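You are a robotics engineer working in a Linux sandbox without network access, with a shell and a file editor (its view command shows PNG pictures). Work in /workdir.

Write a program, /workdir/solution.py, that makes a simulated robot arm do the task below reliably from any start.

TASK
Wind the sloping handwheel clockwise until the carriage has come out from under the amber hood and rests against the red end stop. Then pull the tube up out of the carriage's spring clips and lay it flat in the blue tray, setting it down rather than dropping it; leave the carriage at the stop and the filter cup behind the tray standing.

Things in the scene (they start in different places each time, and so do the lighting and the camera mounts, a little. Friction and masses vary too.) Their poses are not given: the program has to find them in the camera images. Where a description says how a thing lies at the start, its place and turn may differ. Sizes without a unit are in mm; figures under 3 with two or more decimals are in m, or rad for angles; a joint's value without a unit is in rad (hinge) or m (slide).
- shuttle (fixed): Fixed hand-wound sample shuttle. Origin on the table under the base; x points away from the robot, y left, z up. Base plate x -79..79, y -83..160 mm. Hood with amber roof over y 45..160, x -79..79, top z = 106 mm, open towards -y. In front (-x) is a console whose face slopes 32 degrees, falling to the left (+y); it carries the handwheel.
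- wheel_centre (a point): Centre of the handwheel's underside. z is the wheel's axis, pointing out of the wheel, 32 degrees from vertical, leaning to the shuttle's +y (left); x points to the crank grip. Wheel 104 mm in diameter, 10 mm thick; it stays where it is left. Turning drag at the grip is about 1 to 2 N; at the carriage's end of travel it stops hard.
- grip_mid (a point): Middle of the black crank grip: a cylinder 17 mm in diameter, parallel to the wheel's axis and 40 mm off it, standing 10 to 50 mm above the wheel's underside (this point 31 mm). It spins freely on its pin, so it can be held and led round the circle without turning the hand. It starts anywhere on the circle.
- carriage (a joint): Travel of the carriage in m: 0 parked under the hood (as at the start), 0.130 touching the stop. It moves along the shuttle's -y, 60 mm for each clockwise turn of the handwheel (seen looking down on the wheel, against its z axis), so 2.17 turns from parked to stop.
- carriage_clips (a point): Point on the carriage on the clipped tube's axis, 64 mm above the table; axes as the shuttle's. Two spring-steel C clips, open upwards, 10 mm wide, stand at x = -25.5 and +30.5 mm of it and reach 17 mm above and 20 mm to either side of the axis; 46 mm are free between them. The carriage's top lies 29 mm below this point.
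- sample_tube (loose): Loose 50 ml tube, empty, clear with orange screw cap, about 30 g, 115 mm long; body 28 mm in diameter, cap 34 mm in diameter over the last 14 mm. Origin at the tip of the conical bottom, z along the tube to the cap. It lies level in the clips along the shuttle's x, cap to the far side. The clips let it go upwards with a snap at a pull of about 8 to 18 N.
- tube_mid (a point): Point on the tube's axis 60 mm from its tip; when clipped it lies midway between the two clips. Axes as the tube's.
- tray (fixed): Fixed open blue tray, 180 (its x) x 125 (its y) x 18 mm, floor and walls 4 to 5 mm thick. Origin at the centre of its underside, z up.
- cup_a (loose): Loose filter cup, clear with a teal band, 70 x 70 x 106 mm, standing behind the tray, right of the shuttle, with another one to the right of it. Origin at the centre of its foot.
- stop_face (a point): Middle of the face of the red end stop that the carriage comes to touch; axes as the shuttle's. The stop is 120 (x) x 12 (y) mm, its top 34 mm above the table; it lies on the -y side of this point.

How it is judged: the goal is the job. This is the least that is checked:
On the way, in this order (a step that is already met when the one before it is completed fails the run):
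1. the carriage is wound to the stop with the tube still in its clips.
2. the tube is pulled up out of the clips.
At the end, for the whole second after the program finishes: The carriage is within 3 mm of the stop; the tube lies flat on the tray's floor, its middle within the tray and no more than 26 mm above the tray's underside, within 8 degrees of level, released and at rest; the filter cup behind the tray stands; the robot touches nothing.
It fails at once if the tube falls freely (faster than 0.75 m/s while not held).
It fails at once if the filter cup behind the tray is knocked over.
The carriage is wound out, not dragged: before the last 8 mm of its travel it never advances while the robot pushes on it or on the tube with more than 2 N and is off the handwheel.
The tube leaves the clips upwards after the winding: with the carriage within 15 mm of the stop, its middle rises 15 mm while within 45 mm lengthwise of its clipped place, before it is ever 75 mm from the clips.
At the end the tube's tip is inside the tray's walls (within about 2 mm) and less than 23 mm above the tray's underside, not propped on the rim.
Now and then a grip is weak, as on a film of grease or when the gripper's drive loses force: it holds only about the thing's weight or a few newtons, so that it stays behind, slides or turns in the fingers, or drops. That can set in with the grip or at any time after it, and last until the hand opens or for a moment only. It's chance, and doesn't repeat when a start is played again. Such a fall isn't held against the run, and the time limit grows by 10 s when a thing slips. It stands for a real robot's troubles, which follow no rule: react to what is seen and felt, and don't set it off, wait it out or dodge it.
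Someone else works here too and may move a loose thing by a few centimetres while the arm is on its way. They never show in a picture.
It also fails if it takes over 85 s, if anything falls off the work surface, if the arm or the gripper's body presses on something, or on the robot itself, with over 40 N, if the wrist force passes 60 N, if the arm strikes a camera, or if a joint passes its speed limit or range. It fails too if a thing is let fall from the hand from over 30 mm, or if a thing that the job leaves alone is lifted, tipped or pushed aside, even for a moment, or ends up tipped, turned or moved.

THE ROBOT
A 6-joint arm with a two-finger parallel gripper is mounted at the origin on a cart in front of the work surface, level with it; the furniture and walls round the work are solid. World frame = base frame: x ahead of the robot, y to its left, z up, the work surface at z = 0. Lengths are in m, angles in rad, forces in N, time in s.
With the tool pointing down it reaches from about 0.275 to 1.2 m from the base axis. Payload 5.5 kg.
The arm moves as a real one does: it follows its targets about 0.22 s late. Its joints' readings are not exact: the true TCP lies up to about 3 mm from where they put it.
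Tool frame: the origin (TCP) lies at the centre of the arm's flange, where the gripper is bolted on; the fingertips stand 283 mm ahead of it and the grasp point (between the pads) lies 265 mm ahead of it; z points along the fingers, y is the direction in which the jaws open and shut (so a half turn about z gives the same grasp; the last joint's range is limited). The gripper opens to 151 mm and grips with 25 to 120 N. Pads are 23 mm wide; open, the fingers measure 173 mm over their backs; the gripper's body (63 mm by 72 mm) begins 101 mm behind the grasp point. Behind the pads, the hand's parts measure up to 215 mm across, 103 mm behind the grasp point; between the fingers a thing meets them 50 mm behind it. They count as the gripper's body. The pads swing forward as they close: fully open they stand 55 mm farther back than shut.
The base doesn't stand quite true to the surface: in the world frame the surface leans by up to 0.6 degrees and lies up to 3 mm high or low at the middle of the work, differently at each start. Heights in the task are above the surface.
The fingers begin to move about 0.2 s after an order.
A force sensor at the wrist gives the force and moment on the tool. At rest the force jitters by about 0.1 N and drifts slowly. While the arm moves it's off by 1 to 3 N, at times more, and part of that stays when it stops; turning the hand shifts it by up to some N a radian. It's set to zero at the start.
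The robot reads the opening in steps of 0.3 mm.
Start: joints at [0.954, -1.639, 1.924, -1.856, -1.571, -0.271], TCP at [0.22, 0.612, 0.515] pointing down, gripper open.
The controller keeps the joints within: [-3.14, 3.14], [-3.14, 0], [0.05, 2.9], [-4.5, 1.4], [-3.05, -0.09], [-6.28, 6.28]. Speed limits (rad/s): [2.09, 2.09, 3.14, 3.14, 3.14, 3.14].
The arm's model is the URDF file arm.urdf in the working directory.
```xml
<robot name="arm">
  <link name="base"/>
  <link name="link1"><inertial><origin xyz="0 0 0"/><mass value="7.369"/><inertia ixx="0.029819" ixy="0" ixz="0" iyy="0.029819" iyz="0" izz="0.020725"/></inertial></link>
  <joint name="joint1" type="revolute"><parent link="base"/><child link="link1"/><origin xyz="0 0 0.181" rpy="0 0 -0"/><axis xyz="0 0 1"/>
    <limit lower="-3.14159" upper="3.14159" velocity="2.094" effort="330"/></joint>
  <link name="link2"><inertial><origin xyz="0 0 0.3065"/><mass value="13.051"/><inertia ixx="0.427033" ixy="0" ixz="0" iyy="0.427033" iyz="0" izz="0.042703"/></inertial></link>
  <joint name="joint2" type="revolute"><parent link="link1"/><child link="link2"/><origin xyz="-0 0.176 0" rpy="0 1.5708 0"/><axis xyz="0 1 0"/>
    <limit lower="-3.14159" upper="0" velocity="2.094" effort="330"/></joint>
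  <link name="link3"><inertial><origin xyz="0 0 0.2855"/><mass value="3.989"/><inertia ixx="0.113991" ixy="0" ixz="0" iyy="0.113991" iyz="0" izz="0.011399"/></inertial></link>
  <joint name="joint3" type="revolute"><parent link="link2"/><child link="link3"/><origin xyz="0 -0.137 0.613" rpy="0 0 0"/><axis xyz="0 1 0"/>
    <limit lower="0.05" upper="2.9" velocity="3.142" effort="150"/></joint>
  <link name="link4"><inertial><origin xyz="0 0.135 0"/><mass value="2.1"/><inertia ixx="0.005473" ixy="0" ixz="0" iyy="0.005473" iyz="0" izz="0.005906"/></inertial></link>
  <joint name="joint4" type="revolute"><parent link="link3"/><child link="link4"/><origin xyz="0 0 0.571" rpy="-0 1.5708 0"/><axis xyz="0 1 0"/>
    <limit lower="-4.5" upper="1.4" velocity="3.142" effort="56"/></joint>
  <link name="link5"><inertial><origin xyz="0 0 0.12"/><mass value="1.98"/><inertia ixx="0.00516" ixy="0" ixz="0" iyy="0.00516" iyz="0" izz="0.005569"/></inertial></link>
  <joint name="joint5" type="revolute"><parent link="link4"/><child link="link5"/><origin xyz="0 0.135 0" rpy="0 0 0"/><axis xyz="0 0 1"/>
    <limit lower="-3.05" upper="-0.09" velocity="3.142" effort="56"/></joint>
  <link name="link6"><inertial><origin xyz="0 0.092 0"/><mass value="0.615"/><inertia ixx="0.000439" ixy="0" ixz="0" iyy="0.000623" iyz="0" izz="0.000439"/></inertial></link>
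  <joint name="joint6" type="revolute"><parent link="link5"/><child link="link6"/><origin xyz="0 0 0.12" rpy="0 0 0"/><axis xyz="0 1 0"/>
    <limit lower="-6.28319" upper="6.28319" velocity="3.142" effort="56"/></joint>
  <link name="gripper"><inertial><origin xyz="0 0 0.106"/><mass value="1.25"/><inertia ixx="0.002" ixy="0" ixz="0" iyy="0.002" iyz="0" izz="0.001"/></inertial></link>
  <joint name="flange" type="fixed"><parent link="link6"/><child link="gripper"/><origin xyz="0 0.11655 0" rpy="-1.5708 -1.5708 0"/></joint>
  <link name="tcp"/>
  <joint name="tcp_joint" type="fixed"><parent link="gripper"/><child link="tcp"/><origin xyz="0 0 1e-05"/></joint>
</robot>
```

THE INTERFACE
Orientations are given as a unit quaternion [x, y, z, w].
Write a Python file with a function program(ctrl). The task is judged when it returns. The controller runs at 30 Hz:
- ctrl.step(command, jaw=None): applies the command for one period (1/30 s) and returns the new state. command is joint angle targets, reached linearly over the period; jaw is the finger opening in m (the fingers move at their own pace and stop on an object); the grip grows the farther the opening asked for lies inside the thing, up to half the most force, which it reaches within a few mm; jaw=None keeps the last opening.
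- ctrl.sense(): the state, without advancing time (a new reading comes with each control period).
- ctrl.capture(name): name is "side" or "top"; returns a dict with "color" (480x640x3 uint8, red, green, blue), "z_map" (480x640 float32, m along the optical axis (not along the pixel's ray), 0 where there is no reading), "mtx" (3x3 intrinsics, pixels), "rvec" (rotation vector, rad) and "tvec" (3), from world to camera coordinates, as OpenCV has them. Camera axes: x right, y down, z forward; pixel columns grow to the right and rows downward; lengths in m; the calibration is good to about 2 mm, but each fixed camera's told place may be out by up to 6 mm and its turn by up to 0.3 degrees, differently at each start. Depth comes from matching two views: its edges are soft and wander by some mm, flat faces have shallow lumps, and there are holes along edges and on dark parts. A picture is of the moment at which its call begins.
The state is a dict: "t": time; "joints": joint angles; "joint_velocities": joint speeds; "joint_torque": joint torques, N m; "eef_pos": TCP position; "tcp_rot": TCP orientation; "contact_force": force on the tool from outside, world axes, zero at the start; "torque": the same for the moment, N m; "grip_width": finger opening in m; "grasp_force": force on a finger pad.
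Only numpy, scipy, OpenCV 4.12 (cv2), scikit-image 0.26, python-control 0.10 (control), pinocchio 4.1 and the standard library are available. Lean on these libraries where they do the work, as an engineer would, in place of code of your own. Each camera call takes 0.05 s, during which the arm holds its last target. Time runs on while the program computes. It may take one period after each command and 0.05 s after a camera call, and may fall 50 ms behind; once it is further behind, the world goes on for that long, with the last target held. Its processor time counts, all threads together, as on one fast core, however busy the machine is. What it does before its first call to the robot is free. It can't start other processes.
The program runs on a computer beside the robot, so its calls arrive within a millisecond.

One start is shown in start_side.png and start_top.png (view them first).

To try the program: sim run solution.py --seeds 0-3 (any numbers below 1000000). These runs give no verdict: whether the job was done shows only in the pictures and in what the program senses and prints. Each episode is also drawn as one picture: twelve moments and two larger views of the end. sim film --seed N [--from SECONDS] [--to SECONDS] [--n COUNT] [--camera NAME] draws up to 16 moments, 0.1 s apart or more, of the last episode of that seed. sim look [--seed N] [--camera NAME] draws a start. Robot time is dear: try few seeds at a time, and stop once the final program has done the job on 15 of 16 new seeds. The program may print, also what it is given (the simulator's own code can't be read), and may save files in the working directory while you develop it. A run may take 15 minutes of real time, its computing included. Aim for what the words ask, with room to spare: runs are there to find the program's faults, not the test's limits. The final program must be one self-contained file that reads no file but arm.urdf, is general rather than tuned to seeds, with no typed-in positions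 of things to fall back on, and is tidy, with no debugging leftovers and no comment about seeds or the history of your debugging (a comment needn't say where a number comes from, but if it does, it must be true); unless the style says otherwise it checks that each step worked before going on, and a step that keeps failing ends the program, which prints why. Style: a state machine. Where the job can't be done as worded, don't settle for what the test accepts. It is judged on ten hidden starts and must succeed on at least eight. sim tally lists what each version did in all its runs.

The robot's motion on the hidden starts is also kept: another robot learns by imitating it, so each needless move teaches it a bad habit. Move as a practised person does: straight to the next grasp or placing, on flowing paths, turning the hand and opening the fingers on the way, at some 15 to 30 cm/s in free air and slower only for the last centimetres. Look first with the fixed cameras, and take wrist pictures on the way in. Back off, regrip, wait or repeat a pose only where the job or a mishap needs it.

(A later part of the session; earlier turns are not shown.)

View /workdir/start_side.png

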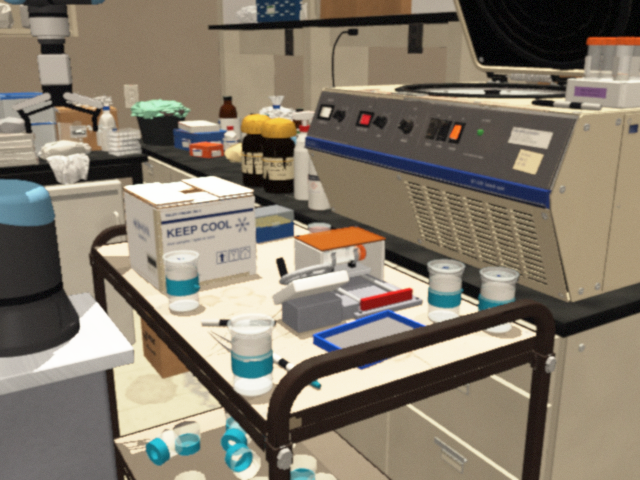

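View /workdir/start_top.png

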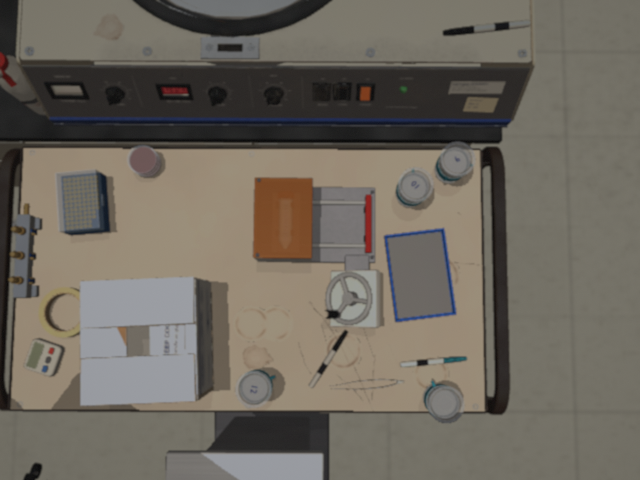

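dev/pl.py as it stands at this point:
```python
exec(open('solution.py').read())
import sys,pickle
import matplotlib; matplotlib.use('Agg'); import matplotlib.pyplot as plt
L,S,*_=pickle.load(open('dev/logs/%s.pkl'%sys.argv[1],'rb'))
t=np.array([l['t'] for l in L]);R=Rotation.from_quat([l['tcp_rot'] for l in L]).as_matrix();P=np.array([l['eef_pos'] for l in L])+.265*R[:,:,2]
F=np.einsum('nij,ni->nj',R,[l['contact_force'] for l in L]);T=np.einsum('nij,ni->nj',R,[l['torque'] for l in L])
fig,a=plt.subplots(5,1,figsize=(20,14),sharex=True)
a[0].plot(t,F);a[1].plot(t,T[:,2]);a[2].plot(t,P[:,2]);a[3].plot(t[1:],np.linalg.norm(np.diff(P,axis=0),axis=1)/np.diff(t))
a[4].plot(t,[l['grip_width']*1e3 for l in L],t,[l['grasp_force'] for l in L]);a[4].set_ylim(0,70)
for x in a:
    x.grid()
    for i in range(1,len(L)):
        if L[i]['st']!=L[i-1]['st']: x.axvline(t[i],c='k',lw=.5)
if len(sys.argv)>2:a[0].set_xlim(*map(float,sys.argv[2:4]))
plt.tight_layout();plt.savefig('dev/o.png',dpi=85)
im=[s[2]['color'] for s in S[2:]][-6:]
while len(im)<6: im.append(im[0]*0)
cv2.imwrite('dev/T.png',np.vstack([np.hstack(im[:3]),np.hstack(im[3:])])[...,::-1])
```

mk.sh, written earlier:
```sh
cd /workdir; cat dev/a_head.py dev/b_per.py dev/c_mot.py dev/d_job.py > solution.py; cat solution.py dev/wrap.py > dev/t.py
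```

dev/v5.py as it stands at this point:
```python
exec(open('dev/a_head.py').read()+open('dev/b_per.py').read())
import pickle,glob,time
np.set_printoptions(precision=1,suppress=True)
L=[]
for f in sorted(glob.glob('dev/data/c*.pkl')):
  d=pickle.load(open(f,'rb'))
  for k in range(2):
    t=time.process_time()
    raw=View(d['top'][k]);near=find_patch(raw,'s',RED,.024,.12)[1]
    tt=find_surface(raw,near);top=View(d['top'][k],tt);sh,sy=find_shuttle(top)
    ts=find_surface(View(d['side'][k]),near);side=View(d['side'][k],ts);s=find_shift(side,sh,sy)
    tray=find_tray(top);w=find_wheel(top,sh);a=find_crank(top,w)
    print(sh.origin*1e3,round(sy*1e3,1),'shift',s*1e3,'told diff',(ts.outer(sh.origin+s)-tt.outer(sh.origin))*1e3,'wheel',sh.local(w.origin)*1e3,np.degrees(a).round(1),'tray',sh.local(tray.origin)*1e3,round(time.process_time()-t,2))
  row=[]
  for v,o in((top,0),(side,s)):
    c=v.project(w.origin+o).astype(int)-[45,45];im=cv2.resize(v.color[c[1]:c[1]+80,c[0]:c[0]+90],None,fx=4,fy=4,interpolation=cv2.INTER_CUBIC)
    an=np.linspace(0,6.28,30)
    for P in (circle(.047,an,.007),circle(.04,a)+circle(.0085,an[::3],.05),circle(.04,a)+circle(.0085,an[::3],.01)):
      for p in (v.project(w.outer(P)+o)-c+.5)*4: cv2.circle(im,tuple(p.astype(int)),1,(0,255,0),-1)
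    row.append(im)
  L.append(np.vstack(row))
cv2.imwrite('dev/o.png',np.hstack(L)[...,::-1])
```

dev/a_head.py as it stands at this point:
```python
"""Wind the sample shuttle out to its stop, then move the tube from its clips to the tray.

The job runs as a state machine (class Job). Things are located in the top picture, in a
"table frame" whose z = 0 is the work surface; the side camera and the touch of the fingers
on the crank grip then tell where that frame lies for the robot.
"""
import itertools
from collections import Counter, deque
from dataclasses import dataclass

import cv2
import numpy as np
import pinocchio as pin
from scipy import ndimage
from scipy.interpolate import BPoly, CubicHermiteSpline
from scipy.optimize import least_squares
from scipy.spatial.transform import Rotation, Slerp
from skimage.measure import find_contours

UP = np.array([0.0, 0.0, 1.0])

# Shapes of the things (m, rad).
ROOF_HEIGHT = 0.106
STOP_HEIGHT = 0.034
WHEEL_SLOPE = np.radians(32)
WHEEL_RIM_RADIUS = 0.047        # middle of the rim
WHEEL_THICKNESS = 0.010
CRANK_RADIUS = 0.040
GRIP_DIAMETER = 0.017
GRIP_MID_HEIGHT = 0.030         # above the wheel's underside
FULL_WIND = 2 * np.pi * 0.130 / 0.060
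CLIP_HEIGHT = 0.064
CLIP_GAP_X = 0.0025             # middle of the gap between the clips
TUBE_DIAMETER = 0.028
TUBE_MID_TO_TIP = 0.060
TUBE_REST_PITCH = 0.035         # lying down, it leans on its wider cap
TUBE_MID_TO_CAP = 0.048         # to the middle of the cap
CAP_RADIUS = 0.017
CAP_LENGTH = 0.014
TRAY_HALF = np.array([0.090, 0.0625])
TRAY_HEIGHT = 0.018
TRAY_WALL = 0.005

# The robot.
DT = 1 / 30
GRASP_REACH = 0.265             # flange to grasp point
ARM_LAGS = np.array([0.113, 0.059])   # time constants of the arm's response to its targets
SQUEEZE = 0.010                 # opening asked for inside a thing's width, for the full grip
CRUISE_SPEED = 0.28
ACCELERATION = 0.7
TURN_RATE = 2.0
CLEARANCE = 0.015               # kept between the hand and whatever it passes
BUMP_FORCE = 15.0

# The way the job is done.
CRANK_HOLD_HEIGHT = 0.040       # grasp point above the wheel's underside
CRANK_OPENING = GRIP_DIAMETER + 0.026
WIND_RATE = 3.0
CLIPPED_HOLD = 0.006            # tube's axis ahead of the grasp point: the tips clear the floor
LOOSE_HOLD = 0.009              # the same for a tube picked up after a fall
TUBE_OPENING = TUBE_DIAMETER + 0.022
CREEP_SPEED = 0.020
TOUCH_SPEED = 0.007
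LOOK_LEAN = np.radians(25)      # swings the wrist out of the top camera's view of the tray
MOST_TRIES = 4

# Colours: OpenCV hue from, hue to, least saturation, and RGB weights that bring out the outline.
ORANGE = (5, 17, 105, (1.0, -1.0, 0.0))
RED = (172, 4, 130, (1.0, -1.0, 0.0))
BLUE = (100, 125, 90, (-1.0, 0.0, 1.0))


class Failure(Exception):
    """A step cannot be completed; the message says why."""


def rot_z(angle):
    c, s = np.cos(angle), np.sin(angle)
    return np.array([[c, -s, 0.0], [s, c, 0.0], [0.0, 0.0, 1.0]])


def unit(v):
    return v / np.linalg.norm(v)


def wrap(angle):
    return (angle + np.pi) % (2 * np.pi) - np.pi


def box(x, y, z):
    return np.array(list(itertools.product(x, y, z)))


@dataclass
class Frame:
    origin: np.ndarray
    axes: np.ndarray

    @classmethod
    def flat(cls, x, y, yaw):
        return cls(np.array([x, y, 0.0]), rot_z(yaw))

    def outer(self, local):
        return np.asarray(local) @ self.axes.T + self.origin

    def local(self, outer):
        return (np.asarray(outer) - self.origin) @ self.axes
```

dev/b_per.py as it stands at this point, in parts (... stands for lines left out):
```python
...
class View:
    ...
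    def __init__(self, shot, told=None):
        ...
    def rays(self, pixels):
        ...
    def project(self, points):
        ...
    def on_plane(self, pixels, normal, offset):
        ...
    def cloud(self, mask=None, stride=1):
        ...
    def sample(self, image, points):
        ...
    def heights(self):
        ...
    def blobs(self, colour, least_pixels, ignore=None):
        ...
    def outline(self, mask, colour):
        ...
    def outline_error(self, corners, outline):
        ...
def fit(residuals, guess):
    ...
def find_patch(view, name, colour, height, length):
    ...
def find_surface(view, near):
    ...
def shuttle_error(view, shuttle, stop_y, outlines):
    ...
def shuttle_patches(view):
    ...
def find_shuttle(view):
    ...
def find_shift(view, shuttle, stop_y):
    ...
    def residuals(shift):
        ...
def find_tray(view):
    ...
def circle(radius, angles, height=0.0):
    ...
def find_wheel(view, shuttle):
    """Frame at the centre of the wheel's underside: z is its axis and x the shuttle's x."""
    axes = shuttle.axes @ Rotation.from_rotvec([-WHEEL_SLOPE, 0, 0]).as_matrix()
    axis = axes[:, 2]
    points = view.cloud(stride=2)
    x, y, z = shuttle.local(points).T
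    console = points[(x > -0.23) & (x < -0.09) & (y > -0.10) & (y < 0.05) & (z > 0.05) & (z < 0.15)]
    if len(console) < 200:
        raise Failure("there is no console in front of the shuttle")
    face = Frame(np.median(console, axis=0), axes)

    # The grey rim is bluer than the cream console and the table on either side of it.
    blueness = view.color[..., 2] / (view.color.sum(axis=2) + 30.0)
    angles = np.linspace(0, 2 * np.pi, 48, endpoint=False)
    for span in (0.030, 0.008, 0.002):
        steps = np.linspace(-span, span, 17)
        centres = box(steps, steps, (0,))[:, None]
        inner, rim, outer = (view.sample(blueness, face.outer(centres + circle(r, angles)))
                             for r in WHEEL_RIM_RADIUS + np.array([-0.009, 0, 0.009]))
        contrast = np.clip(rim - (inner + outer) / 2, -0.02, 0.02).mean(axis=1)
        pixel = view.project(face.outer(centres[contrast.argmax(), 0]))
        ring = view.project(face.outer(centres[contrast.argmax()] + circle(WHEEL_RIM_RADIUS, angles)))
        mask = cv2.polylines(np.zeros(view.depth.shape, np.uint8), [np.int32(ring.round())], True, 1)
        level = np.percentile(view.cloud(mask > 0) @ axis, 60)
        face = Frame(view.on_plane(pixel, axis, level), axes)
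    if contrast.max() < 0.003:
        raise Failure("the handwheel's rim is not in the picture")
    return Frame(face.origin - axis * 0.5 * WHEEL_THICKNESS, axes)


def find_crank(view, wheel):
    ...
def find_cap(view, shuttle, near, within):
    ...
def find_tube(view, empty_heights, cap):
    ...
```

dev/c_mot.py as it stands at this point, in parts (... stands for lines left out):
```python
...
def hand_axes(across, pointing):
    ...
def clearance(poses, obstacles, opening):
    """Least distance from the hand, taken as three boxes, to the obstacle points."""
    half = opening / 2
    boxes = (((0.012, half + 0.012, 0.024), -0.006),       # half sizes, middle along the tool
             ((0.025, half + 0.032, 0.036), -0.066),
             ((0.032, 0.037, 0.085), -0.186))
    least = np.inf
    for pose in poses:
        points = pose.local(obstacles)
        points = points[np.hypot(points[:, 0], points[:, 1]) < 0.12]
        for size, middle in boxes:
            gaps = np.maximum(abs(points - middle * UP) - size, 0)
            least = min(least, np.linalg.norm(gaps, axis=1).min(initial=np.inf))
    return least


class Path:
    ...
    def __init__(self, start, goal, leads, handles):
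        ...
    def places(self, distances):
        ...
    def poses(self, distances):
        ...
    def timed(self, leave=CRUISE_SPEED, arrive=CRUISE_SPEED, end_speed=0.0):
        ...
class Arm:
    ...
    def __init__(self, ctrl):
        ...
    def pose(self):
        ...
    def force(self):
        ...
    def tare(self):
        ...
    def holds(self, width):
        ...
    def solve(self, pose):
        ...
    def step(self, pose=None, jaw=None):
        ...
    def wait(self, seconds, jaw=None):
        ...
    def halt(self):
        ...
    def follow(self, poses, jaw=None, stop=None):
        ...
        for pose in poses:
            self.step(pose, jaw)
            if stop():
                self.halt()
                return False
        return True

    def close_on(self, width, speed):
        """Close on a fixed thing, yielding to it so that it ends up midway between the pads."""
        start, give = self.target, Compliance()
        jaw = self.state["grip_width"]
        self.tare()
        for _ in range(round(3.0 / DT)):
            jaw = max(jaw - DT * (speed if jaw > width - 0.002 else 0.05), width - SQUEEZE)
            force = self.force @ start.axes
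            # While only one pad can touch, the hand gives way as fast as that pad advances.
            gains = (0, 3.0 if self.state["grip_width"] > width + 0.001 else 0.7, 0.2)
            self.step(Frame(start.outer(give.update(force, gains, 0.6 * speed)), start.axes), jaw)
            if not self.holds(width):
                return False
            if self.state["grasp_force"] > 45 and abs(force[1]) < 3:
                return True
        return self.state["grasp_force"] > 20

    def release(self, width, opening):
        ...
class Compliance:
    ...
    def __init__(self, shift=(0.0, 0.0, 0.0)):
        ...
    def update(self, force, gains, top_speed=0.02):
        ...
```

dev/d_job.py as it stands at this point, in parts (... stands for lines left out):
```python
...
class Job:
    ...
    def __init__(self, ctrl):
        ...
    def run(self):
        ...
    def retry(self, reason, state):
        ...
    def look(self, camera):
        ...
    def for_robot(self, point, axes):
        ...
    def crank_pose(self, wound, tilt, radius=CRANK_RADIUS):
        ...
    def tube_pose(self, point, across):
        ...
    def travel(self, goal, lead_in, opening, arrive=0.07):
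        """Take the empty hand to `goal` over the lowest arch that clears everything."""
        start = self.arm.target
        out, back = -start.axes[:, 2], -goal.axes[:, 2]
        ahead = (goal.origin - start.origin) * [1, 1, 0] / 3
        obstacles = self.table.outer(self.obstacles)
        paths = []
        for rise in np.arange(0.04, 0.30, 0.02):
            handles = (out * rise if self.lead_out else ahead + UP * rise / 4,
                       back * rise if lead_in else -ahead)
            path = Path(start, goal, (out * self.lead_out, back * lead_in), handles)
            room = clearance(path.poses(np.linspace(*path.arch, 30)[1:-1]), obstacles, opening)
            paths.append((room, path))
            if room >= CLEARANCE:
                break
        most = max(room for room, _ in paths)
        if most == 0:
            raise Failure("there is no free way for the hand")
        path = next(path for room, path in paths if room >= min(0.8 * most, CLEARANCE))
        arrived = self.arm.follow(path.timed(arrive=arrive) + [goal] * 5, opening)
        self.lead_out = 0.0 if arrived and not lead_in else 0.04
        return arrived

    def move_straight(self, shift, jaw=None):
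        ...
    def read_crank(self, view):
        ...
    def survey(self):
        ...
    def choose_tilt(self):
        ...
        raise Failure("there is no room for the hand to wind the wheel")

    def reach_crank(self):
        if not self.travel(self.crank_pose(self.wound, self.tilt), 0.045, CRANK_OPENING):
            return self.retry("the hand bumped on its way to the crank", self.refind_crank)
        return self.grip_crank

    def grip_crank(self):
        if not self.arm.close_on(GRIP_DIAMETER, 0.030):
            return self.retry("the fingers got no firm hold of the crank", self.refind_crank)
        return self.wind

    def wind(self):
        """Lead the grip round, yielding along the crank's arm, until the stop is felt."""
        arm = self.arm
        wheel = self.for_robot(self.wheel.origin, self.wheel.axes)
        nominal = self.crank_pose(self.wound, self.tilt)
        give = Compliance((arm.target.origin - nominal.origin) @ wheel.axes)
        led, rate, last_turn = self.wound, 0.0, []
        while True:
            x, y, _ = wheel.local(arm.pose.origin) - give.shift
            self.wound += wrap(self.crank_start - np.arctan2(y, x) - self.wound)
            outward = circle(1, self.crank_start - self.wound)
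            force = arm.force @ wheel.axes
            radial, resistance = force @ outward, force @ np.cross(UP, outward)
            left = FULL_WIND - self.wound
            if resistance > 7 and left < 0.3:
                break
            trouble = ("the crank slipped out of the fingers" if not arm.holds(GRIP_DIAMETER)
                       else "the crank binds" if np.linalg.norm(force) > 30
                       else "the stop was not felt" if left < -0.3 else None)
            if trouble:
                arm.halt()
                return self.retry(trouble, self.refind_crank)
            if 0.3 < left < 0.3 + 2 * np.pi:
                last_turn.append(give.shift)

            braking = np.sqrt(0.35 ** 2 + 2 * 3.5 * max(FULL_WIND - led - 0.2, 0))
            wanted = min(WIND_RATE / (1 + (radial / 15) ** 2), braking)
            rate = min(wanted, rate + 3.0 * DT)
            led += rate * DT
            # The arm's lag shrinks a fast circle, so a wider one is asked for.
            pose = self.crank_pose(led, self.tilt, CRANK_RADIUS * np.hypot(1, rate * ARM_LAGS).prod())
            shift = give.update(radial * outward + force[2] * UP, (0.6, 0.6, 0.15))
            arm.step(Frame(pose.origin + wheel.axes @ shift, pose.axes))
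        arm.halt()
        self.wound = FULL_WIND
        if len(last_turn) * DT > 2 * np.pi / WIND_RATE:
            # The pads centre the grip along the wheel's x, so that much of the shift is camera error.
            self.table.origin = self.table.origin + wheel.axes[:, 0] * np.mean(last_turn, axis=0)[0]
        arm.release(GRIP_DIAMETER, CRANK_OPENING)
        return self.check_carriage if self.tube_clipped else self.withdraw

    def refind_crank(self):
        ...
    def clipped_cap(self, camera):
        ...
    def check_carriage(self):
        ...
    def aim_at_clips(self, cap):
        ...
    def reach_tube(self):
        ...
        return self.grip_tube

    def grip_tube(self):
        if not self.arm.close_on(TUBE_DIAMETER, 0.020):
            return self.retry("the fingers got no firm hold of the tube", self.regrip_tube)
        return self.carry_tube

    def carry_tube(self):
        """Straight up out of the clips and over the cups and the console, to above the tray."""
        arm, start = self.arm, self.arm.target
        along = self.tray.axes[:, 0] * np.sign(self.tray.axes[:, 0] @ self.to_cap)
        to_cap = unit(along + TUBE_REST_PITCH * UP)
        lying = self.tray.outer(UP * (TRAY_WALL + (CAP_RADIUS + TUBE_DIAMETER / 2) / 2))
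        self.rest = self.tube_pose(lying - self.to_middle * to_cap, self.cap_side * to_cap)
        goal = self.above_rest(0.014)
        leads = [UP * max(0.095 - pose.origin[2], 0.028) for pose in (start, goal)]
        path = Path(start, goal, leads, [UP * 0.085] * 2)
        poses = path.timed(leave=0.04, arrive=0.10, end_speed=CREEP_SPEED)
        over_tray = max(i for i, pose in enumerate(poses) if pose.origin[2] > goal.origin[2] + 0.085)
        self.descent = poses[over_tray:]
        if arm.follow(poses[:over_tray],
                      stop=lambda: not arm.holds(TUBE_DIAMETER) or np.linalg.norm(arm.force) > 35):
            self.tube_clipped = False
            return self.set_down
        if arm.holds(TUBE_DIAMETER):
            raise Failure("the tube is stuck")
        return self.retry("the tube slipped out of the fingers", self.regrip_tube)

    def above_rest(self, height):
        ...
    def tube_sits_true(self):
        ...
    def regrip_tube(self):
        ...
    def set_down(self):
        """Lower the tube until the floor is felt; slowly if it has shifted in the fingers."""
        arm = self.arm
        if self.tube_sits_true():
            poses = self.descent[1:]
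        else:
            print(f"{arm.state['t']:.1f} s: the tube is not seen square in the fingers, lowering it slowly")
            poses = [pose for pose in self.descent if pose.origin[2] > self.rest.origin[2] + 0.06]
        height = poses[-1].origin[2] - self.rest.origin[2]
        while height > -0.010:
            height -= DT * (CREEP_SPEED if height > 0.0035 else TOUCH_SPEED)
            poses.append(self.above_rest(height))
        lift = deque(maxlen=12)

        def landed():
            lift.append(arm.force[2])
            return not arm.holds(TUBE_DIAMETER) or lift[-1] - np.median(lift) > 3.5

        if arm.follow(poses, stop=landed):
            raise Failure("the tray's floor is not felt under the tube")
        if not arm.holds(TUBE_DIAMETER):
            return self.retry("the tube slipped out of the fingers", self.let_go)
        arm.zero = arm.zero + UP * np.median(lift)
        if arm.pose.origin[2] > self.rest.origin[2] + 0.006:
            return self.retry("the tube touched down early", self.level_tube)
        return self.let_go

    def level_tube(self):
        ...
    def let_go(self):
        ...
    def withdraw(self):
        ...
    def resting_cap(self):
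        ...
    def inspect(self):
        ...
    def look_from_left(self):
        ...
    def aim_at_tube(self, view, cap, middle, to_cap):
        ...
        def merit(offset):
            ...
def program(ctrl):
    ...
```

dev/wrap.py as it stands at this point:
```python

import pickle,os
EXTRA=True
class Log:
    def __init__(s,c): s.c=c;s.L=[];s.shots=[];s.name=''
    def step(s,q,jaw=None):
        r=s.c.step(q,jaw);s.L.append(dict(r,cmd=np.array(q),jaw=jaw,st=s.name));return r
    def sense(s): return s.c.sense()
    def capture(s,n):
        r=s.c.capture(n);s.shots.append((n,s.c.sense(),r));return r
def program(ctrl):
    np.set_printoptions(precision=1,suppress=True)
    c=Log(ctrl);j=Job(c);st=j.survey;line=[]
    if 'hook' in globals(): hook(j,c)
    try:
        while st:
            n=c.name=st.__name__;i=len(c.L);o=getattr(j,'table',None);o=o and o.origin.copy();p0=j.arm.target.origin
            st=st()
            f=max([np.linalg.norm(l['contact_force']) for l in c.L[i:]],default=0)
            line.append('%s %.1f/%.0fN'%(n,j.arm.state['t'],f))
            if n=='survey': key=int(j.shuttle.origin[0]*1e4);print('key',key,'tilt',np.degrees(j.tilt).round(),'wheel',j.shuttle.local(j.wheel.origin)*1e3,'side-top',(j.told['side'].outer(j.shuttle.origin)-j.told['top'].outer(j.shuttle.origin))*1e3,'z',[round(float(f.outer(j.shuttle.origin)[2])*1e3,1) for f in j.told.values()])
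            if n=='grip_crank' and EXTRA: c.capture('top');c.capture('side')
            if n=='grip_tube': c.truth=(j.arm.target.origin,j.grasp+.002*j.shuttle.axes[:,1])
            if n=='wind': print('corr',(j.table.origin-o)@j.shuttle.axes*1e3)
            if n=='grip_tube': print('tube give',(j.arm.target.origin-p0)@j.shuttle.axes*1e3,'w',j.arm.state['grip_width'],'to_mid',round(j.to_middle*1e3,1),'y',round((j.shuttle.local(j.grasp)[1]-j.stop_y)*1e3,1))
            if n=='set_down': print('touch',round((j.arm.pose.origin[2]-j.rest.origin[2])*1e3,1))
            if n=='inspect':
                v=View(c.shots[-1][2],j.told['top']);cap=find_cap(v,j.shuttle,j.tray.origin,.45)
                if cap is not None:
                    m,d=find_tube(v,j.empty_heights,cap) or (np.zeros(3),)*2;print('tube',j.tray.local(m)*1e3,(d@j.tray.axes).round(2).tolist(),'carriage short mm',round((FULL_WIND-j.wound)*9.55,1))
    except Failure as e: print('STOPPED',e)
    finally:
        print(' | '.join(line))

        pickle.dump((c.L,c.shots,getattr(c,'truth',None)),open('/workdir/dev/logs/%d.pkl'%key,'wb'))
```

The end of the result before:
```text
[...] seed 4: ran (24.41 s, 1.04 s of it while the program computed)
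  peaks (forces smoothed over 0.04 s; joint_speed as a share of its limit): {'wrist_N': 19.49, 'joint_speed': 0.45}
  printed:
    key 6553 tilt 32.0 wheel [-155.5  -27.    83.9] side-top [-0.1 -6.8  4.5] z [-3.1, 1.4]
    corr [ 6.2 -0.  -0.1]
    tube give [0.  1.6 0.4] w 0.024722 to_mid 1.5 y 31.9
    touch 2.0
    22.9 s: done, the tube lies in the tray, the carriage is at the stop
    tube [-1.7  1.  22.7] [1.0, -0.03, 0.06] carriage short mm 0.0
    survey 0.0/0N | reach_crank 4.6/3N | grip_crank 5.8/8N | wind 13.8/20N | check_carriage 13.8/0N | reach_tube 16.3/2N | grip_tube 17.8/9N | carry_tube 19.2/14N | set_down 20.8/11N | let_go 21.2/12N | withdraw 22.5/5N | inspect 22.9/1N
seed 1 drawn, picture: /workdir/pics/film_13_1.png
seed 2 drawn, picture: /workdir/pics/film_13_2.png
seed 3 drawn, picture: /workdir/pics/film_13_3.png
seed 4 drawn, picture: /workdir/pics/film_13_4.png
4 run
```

```bash
cd /workdir; python3 dev/pl.py 6553; cat > dev/cal.py <<'E'
exec(open('solution.py').read())
import sys,pickle,glob
np.set_printoptions(precision=1,suppress=True)
for f in sorted(glob.glob('dev/logs/*')):
  L,S,tr=pickle.load(open(f,'rb'))
  class C:
    def sense(s): return S[0][1]
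    def capture(s,n): return S[0 if n=='top' else 1][2]
  j=Job(C());j.survey();A=j.shuttle.axes
  err=(tr[0]-.006*UP-j.table.outer(tr[1]))@A
  o=[]
  for n,st,sh in S[2:4]:
    v=View(sh,j.told[n]);H=Frame(st['eef_pos'],Rotation.from_quat(st['tcp_rot']).as_matrix())
    P=H.local(j.table.outer(v.cloud()));m=(abs(P[:,0]+.022)<.025)&(abs(P[:,1])<.018)&(abs(P[:,2]-.07)<.022)
    o.append((m.sum(),round(np.median(P[m,0])*1e3,1)))
  W=[l for l in L if l['st']=='wind'][20:-25];R=Rotation.from_quat(W[0]['tcp_rot']).as_matrix();T=np.array([l['torque'] for l in W])@R
  print(f,np.degrees(j.tilt).round(),'err',err*1e3,'face',np.array(o).tolist(),'Mz',(np.linalg.lstsq(np.c_[T[:,:2],np.ones(len(T))],T[:,2],rcond=None)[0][0]*385).round(1))
E
python3 dev/cal.py
```

View /workdir/dev/o.png

View /workdir/dev/T.png

```text
dev/logs/6384.pkl 20.0 err [ 0.4 -2.1  0.3] face [[275.0, -18.1], [309.0, -17.0]] Mz 6.0
dev/logs/6488.pkl 32.0 err [ 1.2 -1.1  0.4] face [[308.0, -19.8], [361.0, -18.7]] Mz 2.1
dev/logs/6553.pkl 32.0 err [ 6.3 -0.4  0.3] face [[343.0, -19.3], [364.0, -21.7]] Mz 6.2
dev/logs/6624.pkl 28.0 err [-1.4 -4.1  0.4] face [[349.0, -14.3], [334.0, -16.8]] Mz 10.9
```

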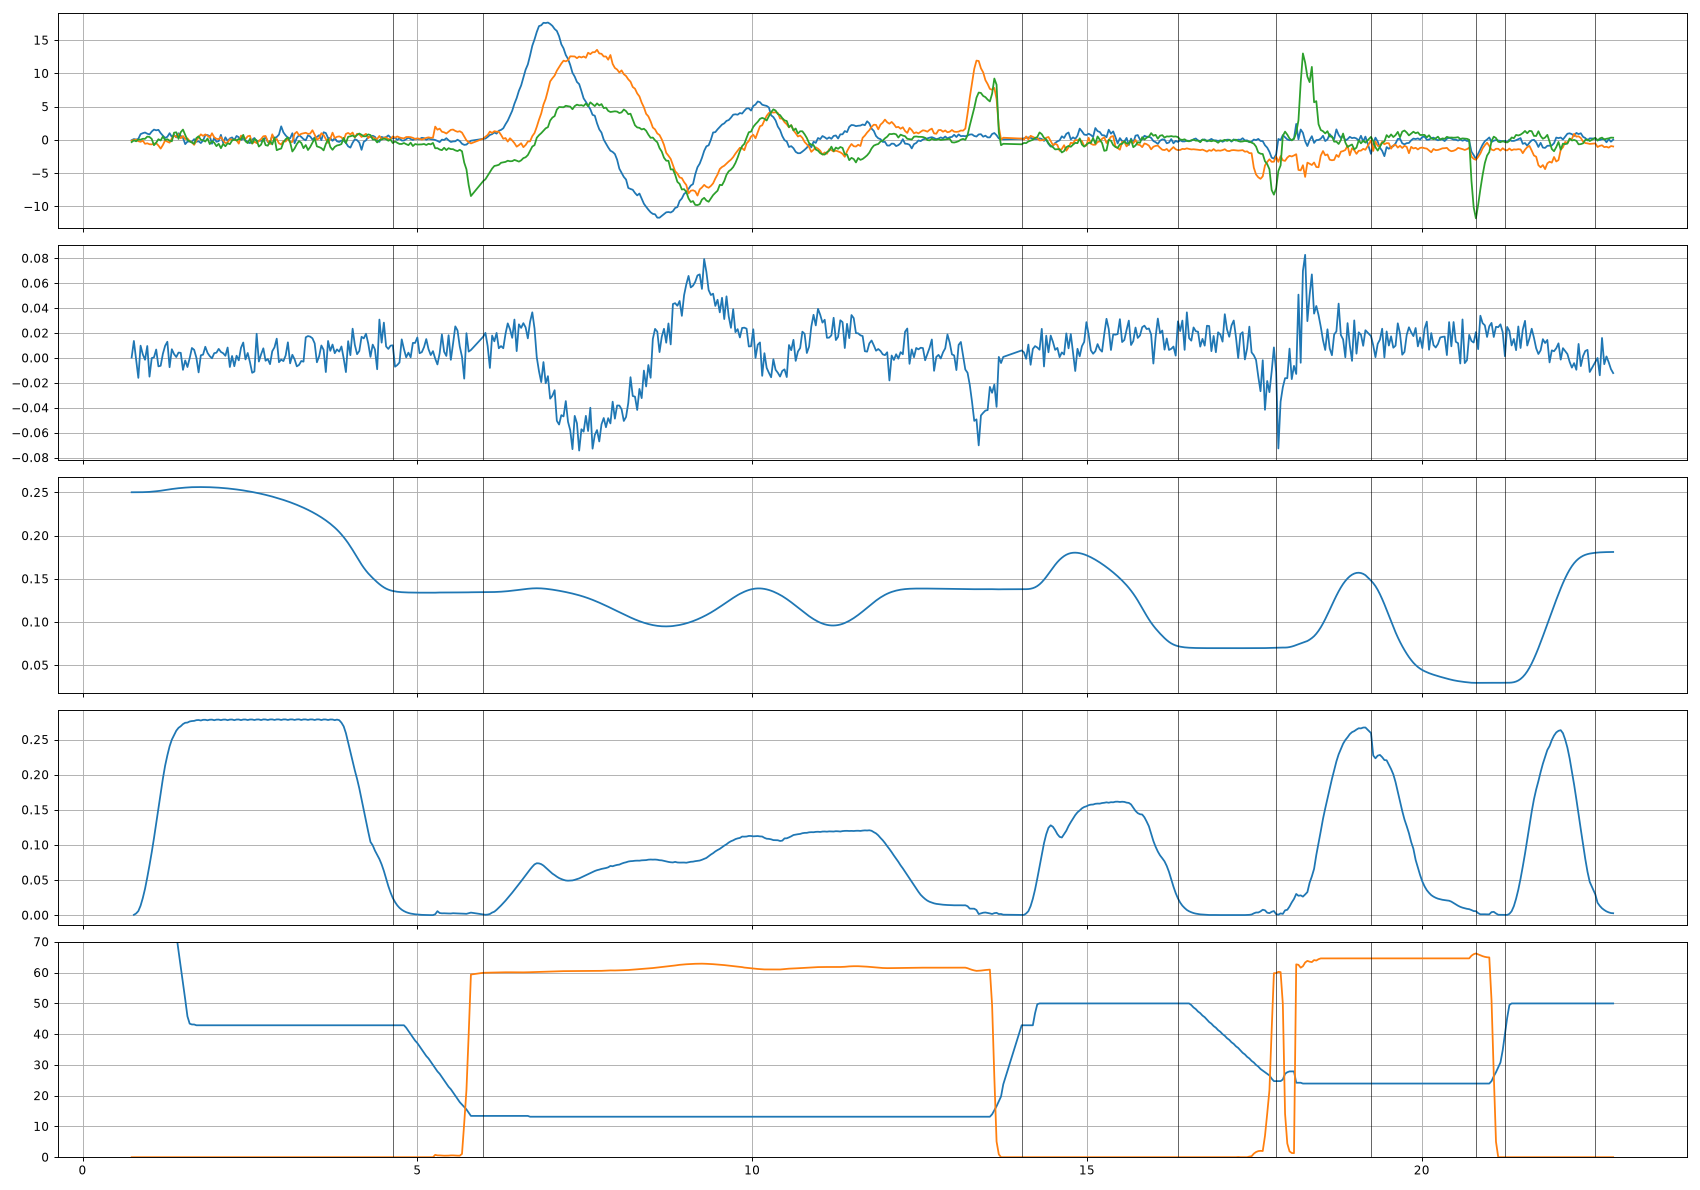

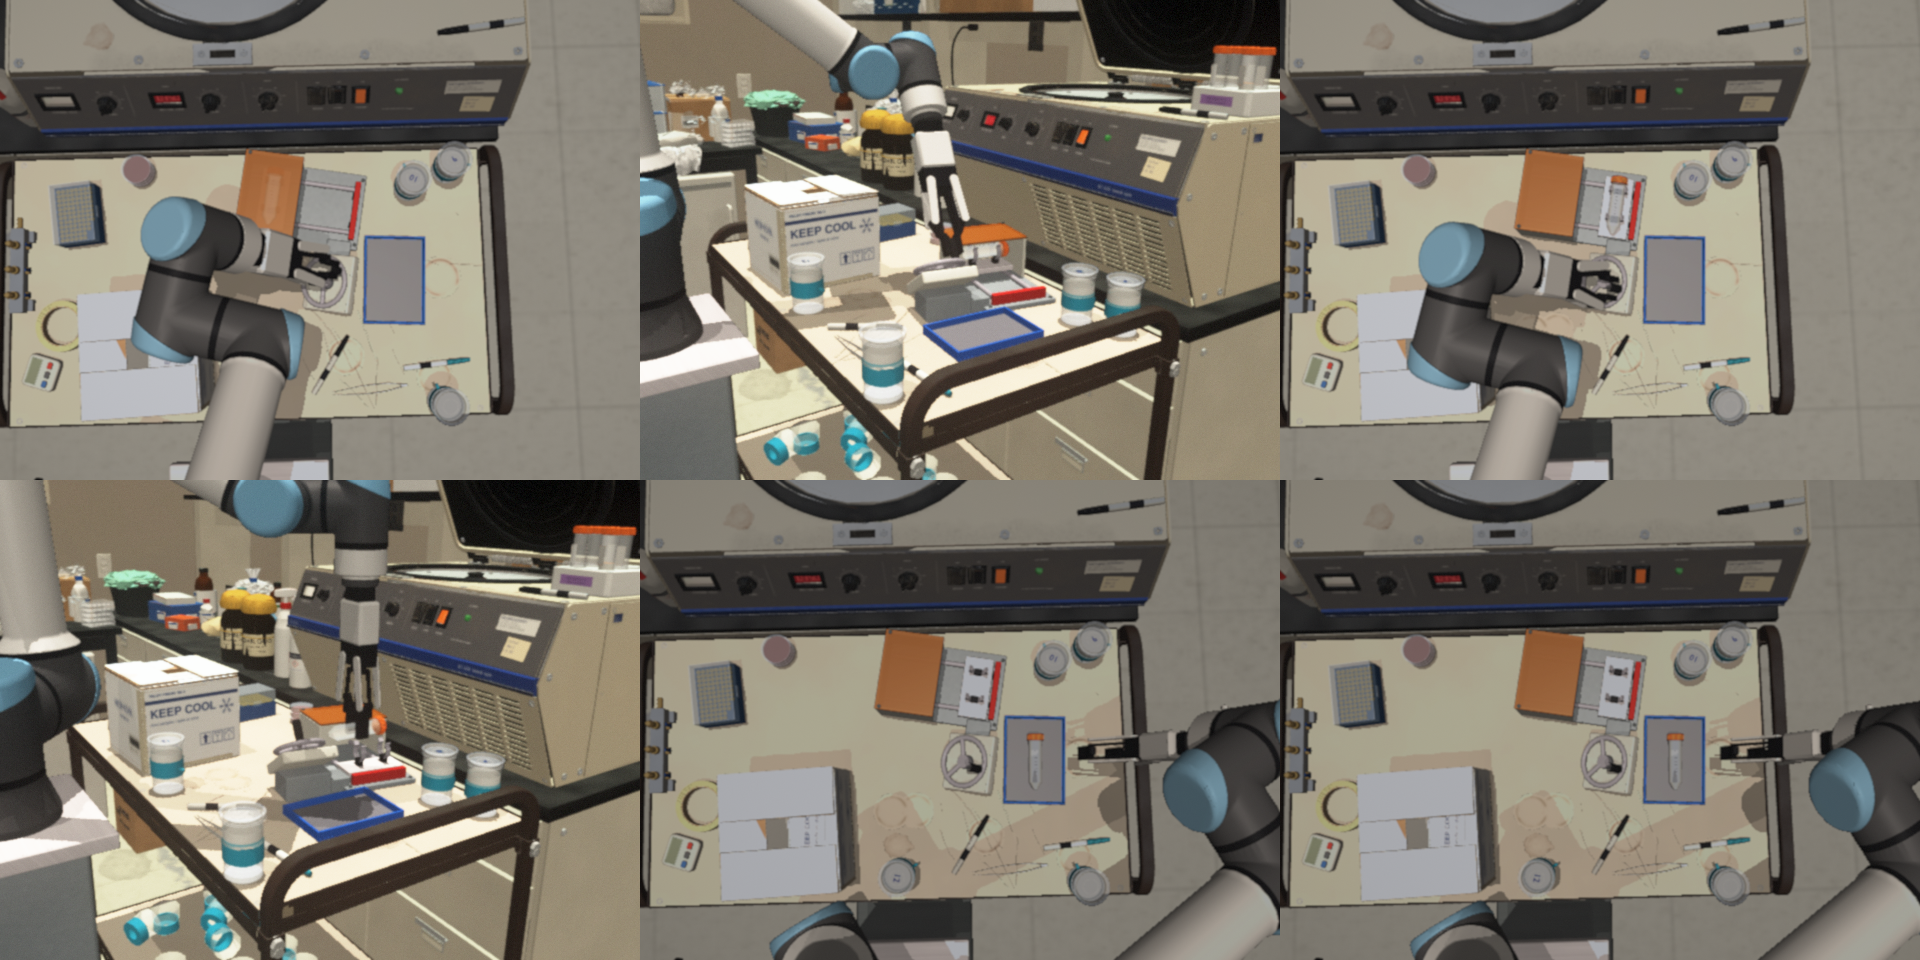

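```bash
cd /workdir; cat > dev/v6.py <<'E'
exec(open('solution.py').read())
import pickle,glob,time
import matplotlib; matplotlib.use('Agg'); import matplotlib.pyplot as plt
fig,A=plt.subplots(3,4,figsize=(20,15))
for i,f in enumerate(sorted(glob.glob('dev/logs/*'))):
  L,S,tr=pickle.load(open(f,'rb'))
  class C:
    def sense(s): return S[0][1]
    def capture(s,n): return S[0 if n=='top' else 1][2]
  j=Job(C());j.survey();w=j.wheel;a=j.crank_start;an=np.linspace(0,6.28,40)
  for k,n in((0,'top'),(1,'side'),(2,'top')):
    v=View(S[k][2],j.told[n]);ax=A[k,i];ax.imshow((v.color/255)**.6,interpolation='bicubic')
    for P in (circle(.052,an,.005),circle(.04,a)+circle(.0085,an,.05),circle(.04,a)+circle(.0085,an,.01)): ax.plot(*v.project(w.outer(P)).T,'g',lw=.7)
    c=v.project(w.origin);ax.set_xlim(c[0]-40,c[0]+40);ax.set_ylim(c[1]+35,c[1]-45)
plt.tight_layout();plt.savefig('dev/o.png',dpi=90)
E
python3 dev/v6.py
```

View /workdir/dev/o.png

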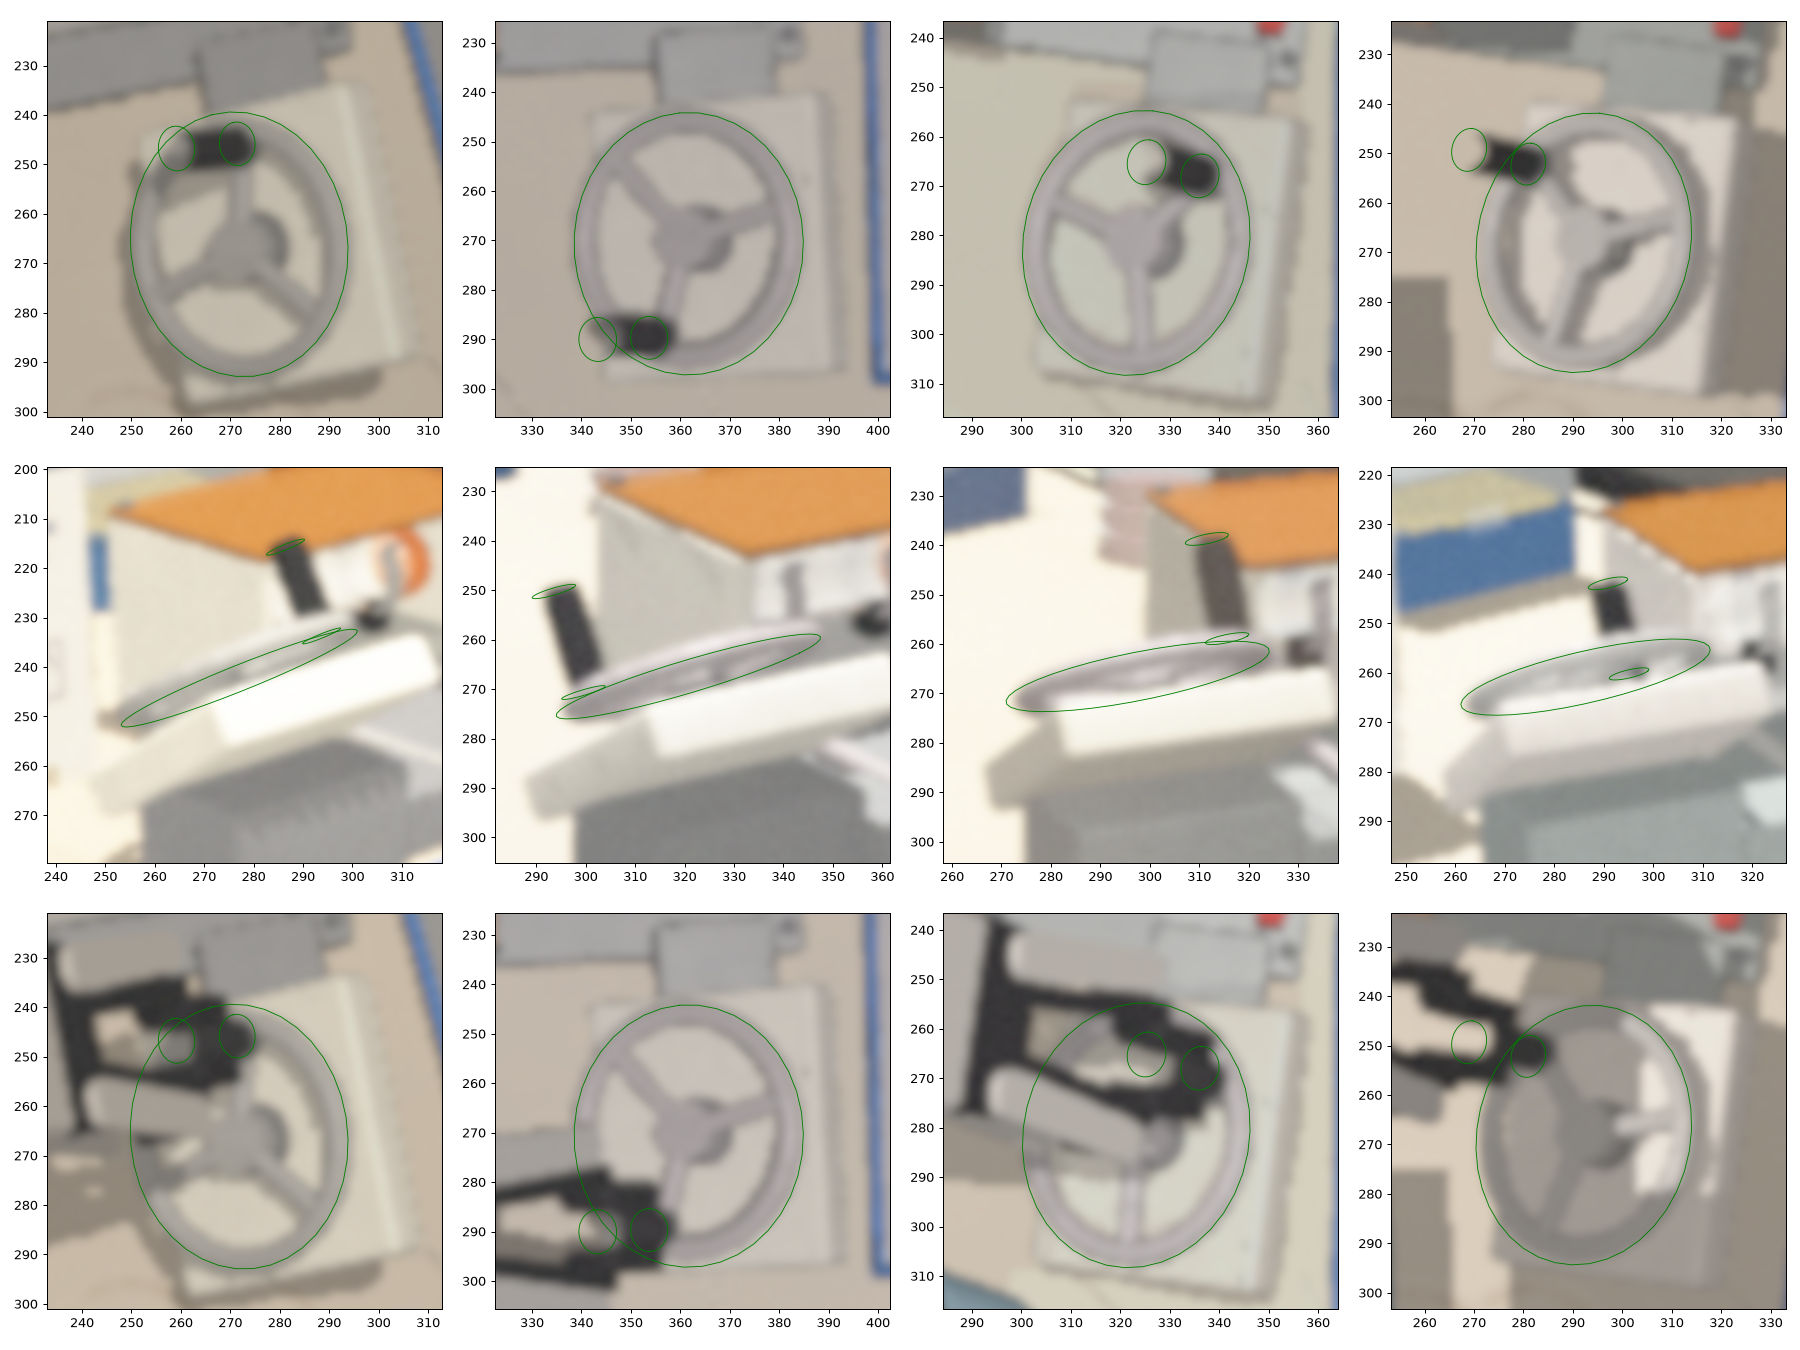

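```bash
cd /workdir; cat > dev/ed.py <<'E'
def sub(f,pairs):
    s=open(f).read()
    for a,b in pairs:
        assert a in s,a
        s=s.replace(a,b)
    open(f,'w').write(s)
def between(f,a,b,new):
    s=open(f).read();i=s.index(a);j=s.index(b,i);open(f,'w').write(s[:i]+new+s[j:])
E
python3 - <<'E'
exec(open('dev/ed.py').read())
sub('dev/a_head.py',[("ARM_LAGS =","HAND_FACE = 0.021               # tool axis to the flat face of the gripper's housing\nARM_LAGS ="),
("UP = np.array([0.0, 0.0, 1.0])\n","UP = np.array([0.0, 0.0, 1.0])\n")])
sub('dev/b_per.py',[("@ axis, 60)","@ axis, 75)")])
sub('dev/c_mot.py',[('''    def close_on(self, width, speed):
        """Close on a fixed thing, yielding to it so that it ends up midway between the pads."""
        start, give = self.target, Compliance()
        jaw = self.state["grip_width"]
        self.tare()
        for _ in range(round(3.0 / DT)):
''','''    def close_on(self, width, speed, slide=0.0):
        """Close on a thing, yielding to it so that it ends up midway between the pads.

        Before the pads touch, the hand moves by `slide` across their width.
        """
        start, give = self.target, Compliance()
        jaw = self.state["grip_width"]
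        self.tare()
        for t in np.arange(DT, (jaw - width) / speed + 1.2, DT):
'''),
('''            self.step(Frame(start.outer(give.update(force, gains, 0.6 * speed)), start.axes), jaw)
''','''            shift = give.update(force, gains, 0.6 * speed) + [slide * min(t / 0.3, 1), 0, 0]
            self.step(Frame(start.outer(shift), start.axes), jaw)
'''),
('''    least = np.inf
    for pose in poses:
''','''    least = np.inf
    places = np.array([pose.origin for pose in poses])
    nearby = (obstacles > places.min(axis=0) - [0.2, 0.2, 0.06]) & (obstacles < places.max(axis=0) + 0.3)
    obstacles = obstacles[nearby.all(axis=1)]
    for pose in poses:
''')])
sub('dev/d_job.py',[("(0.6, 0.6, 0.15)","(1.0, 1.0, 0.15)"),
("goal.origin[2] + 0.085)","goal.origin[2] + 0.055)"),
("poses = [pose for pose in self.descent if pose.origin[2] > self.rest.origin[2] + 0.06]","poses = [pose for pose in self.descent if pose.origin[2] > self.rest.origin[2] + 0.06]"),
('''    def grip_crank(self):
        if not self.arm.close_on(GRIP_DIAMETER, 0.030):
''','''    def sight_hand(self):
        """How far along its own x the cameras see the hand from where the joints put it."""
        hand, seen = self.arm.pose, []
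        for camera in ("top", "side"):
            x, y, z = hand.local(self.table.outer(self.look(camera).cloud(stride=2))).T
            face = (abs(x + HAND_FACE) < 0.02) & (abs(y) < 0.018) & (abs(z + 0.195) < 0.022)
            if face.sum() >= 40:
                seen.append(np.median(x[face]) + HAND_FACE)
        return np.mean(seen) if seen else 0.0

    def grip_crank(self):
        slide = -self.sight_hand()
        self.table.origin = self.table.origin + slide * self.arm.target.axes[:, 0] * [1, 1, 0.3]
        if not self.arm.close_on(GRIP_DIAMETER, 0.030, slide):
'''),
("np.arange(0.04, 0.30, 0.02)","np.arange(0.05, 0.30, 0.025)"),("else 0.04\n","else 0.035\n"),
("def program(ctrl):\n","def program(ctrl):\n    cv2.setNumThreads(1)\n")])
sub('dev/wrap.py',[("EXTRA=True","EXTRA=False;cv2.setNumThreads(1)"),("            if n=='wind':","            if n=='grip_crank': print('slide',(j.table.origin-o)@j.shuttle.axes*1e3)\n            if n=='wind':"),
("        print(' | '.join(line))","        print(' | '.join(line),'| weak',sorted({round(l['t'],1) for a,l in zip(c.L,c.L[1:]) if l['st'] in('wind','carry_tube','set_down') and l['grasp_force']<30 and l['jaw'] is None})[:8])")])
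E
sh dev/mk.sh
cat > dev/hA.py <<'E'
def hook(j,c):
    # A: jaws go slack mid-wind; then the tube is left in the clips on the first pull
    step=c.step;S={'a':0,'b':0}
    def st(q,jaw=None):
        if c.name=='wind' and j.wound>5 and S['a']<22:
            S['a']+=1;jaw=.024 if S['a']<21 else .007
        if c.name in('grip_tube','carry_tube') and S['b']<24:
            if c.name=='carry_tube': S['b']+=1;jaw=.0285 if S['b']<22 else .018
        return step(q,jaw)
    c.step=st
E
cat > dev/hB.py <<'E'
def hook(j,c):
    # B: first placement goes astray
    carry=j.carry_tube;S={'n':0}
    def carry_tube():
        S['n']+=1;true=j.tray
        if S['n']==1: j.tray=Frame(true.outer(OFF),true.axes@rot_z(YAW))
        try: return carry()
        finally: j.tray=true
    j.carry_tube=carry_tube
E
cat dev/t.py dev/hA.py > dev/tA.py; (cat dev/t.py dev/hB.py; echo "OFF=[-.03,-.045,0];YAW=-.9") > dev/tB.py
sim run dev/tA.py --seeds 5; sim run dev/tB.py --seeds 0
```

```text
seed 5: ran (30.42 s, 1.08 s of it while the program computed)
  peaks (forces smoothed over 0.04 s; joint_speed as a share of its limit): {'wrist_N': 11.73, 'joint_speed': 0.45}
  printed:
    key 6442 tilt 24.0 wheel [-156.6  -27.5   84.6] side-top [-0.8  5.4  8.1] z [-5.9, 2.2]
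    slide [ 0.  -3.2  0.4]
    corr [ 3.3  0.  -0. ]
    tube give [0.  0.1 0.3] w 0.024458999999999998 to_mid 2.3 y 31.9
    16.9 s: the tube slipped out of the fingers
    19.5 s: the tube is not in the tray
    tube [148.1 138.4  68.2] [1.0, -0.01, -0.04] carriage short mm 0.0
    tube give [0.  1.1 0.4] w 0.024458999999999998 to_mid 2.4 y 29.9
    touch -0.1
    28.9 s: done, the tube lies in the tray, the carriage is at the stop
    tube [-2.1 -0.  20.7] [1.0, 0.01, 0.0] carriage short mm 0.1
    survey 0.0/0N | reach_crank 4.0/2N | grip_crank 5.3/9N | wind 12.1/13N | check_carriage 12.1/0N | reach_tube 14.4/3N | grip_tube 15.8/8N | carry_tube 16.9/7N | regrip_tube 17.4/7N | withdraw 19.1/4N | inspect 19.5/2N | reach_tube 22.0/4N | grip_tube 23.4/10N | carry_tube 25.0/14N | set_down 26.8/10N | let_go 27.2/12N | withdraw 28.5/4N | inspect 28.9/2N | weak [8.6, 8.7, 16.7, 16.8, 16.9]
seed 5 drawn, picture: /workdir/pics/film_14_5.png
1 run
seed 0: stopped at 18.54 s: the force at the wrist passed 60 N (18.54 s, 0.27 s of it while the program computed)
  peaks (forces smoothed over 0.04 s; joint_speed as a share of its limit): {'wrist_N': 63.15, 'joint_speed': 0.53}
  printed:
    key 6271 tilt 12.0 wheel [-156.4  -27.4   85.3] side-top [-8.1 -0.7 -0.7] z [-0.1, -0.9]
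    slide [ 0.  -5.4  0.3]
    corr [ 1.3  0.  -0. ]
    tube give [0.  6.  0.7] w 0.024722 to_mid 1.1 y 30.2
    18.5 s: the tube touched down early
    touch 11.9
    survey 0.0/0N | reach_crank 3.9/2N | grip_crank 5.3/10N | wind 12.2/12N | check_carriage 12.2/0N | reach_tube 14.6/4N | grip_tube 16.0/9N | carry_tube 17.6/13N | set_down 18.5/59N | weak []
seed 0 drawn, picture: /workdir/pics/film_15_0.png
1 run
```

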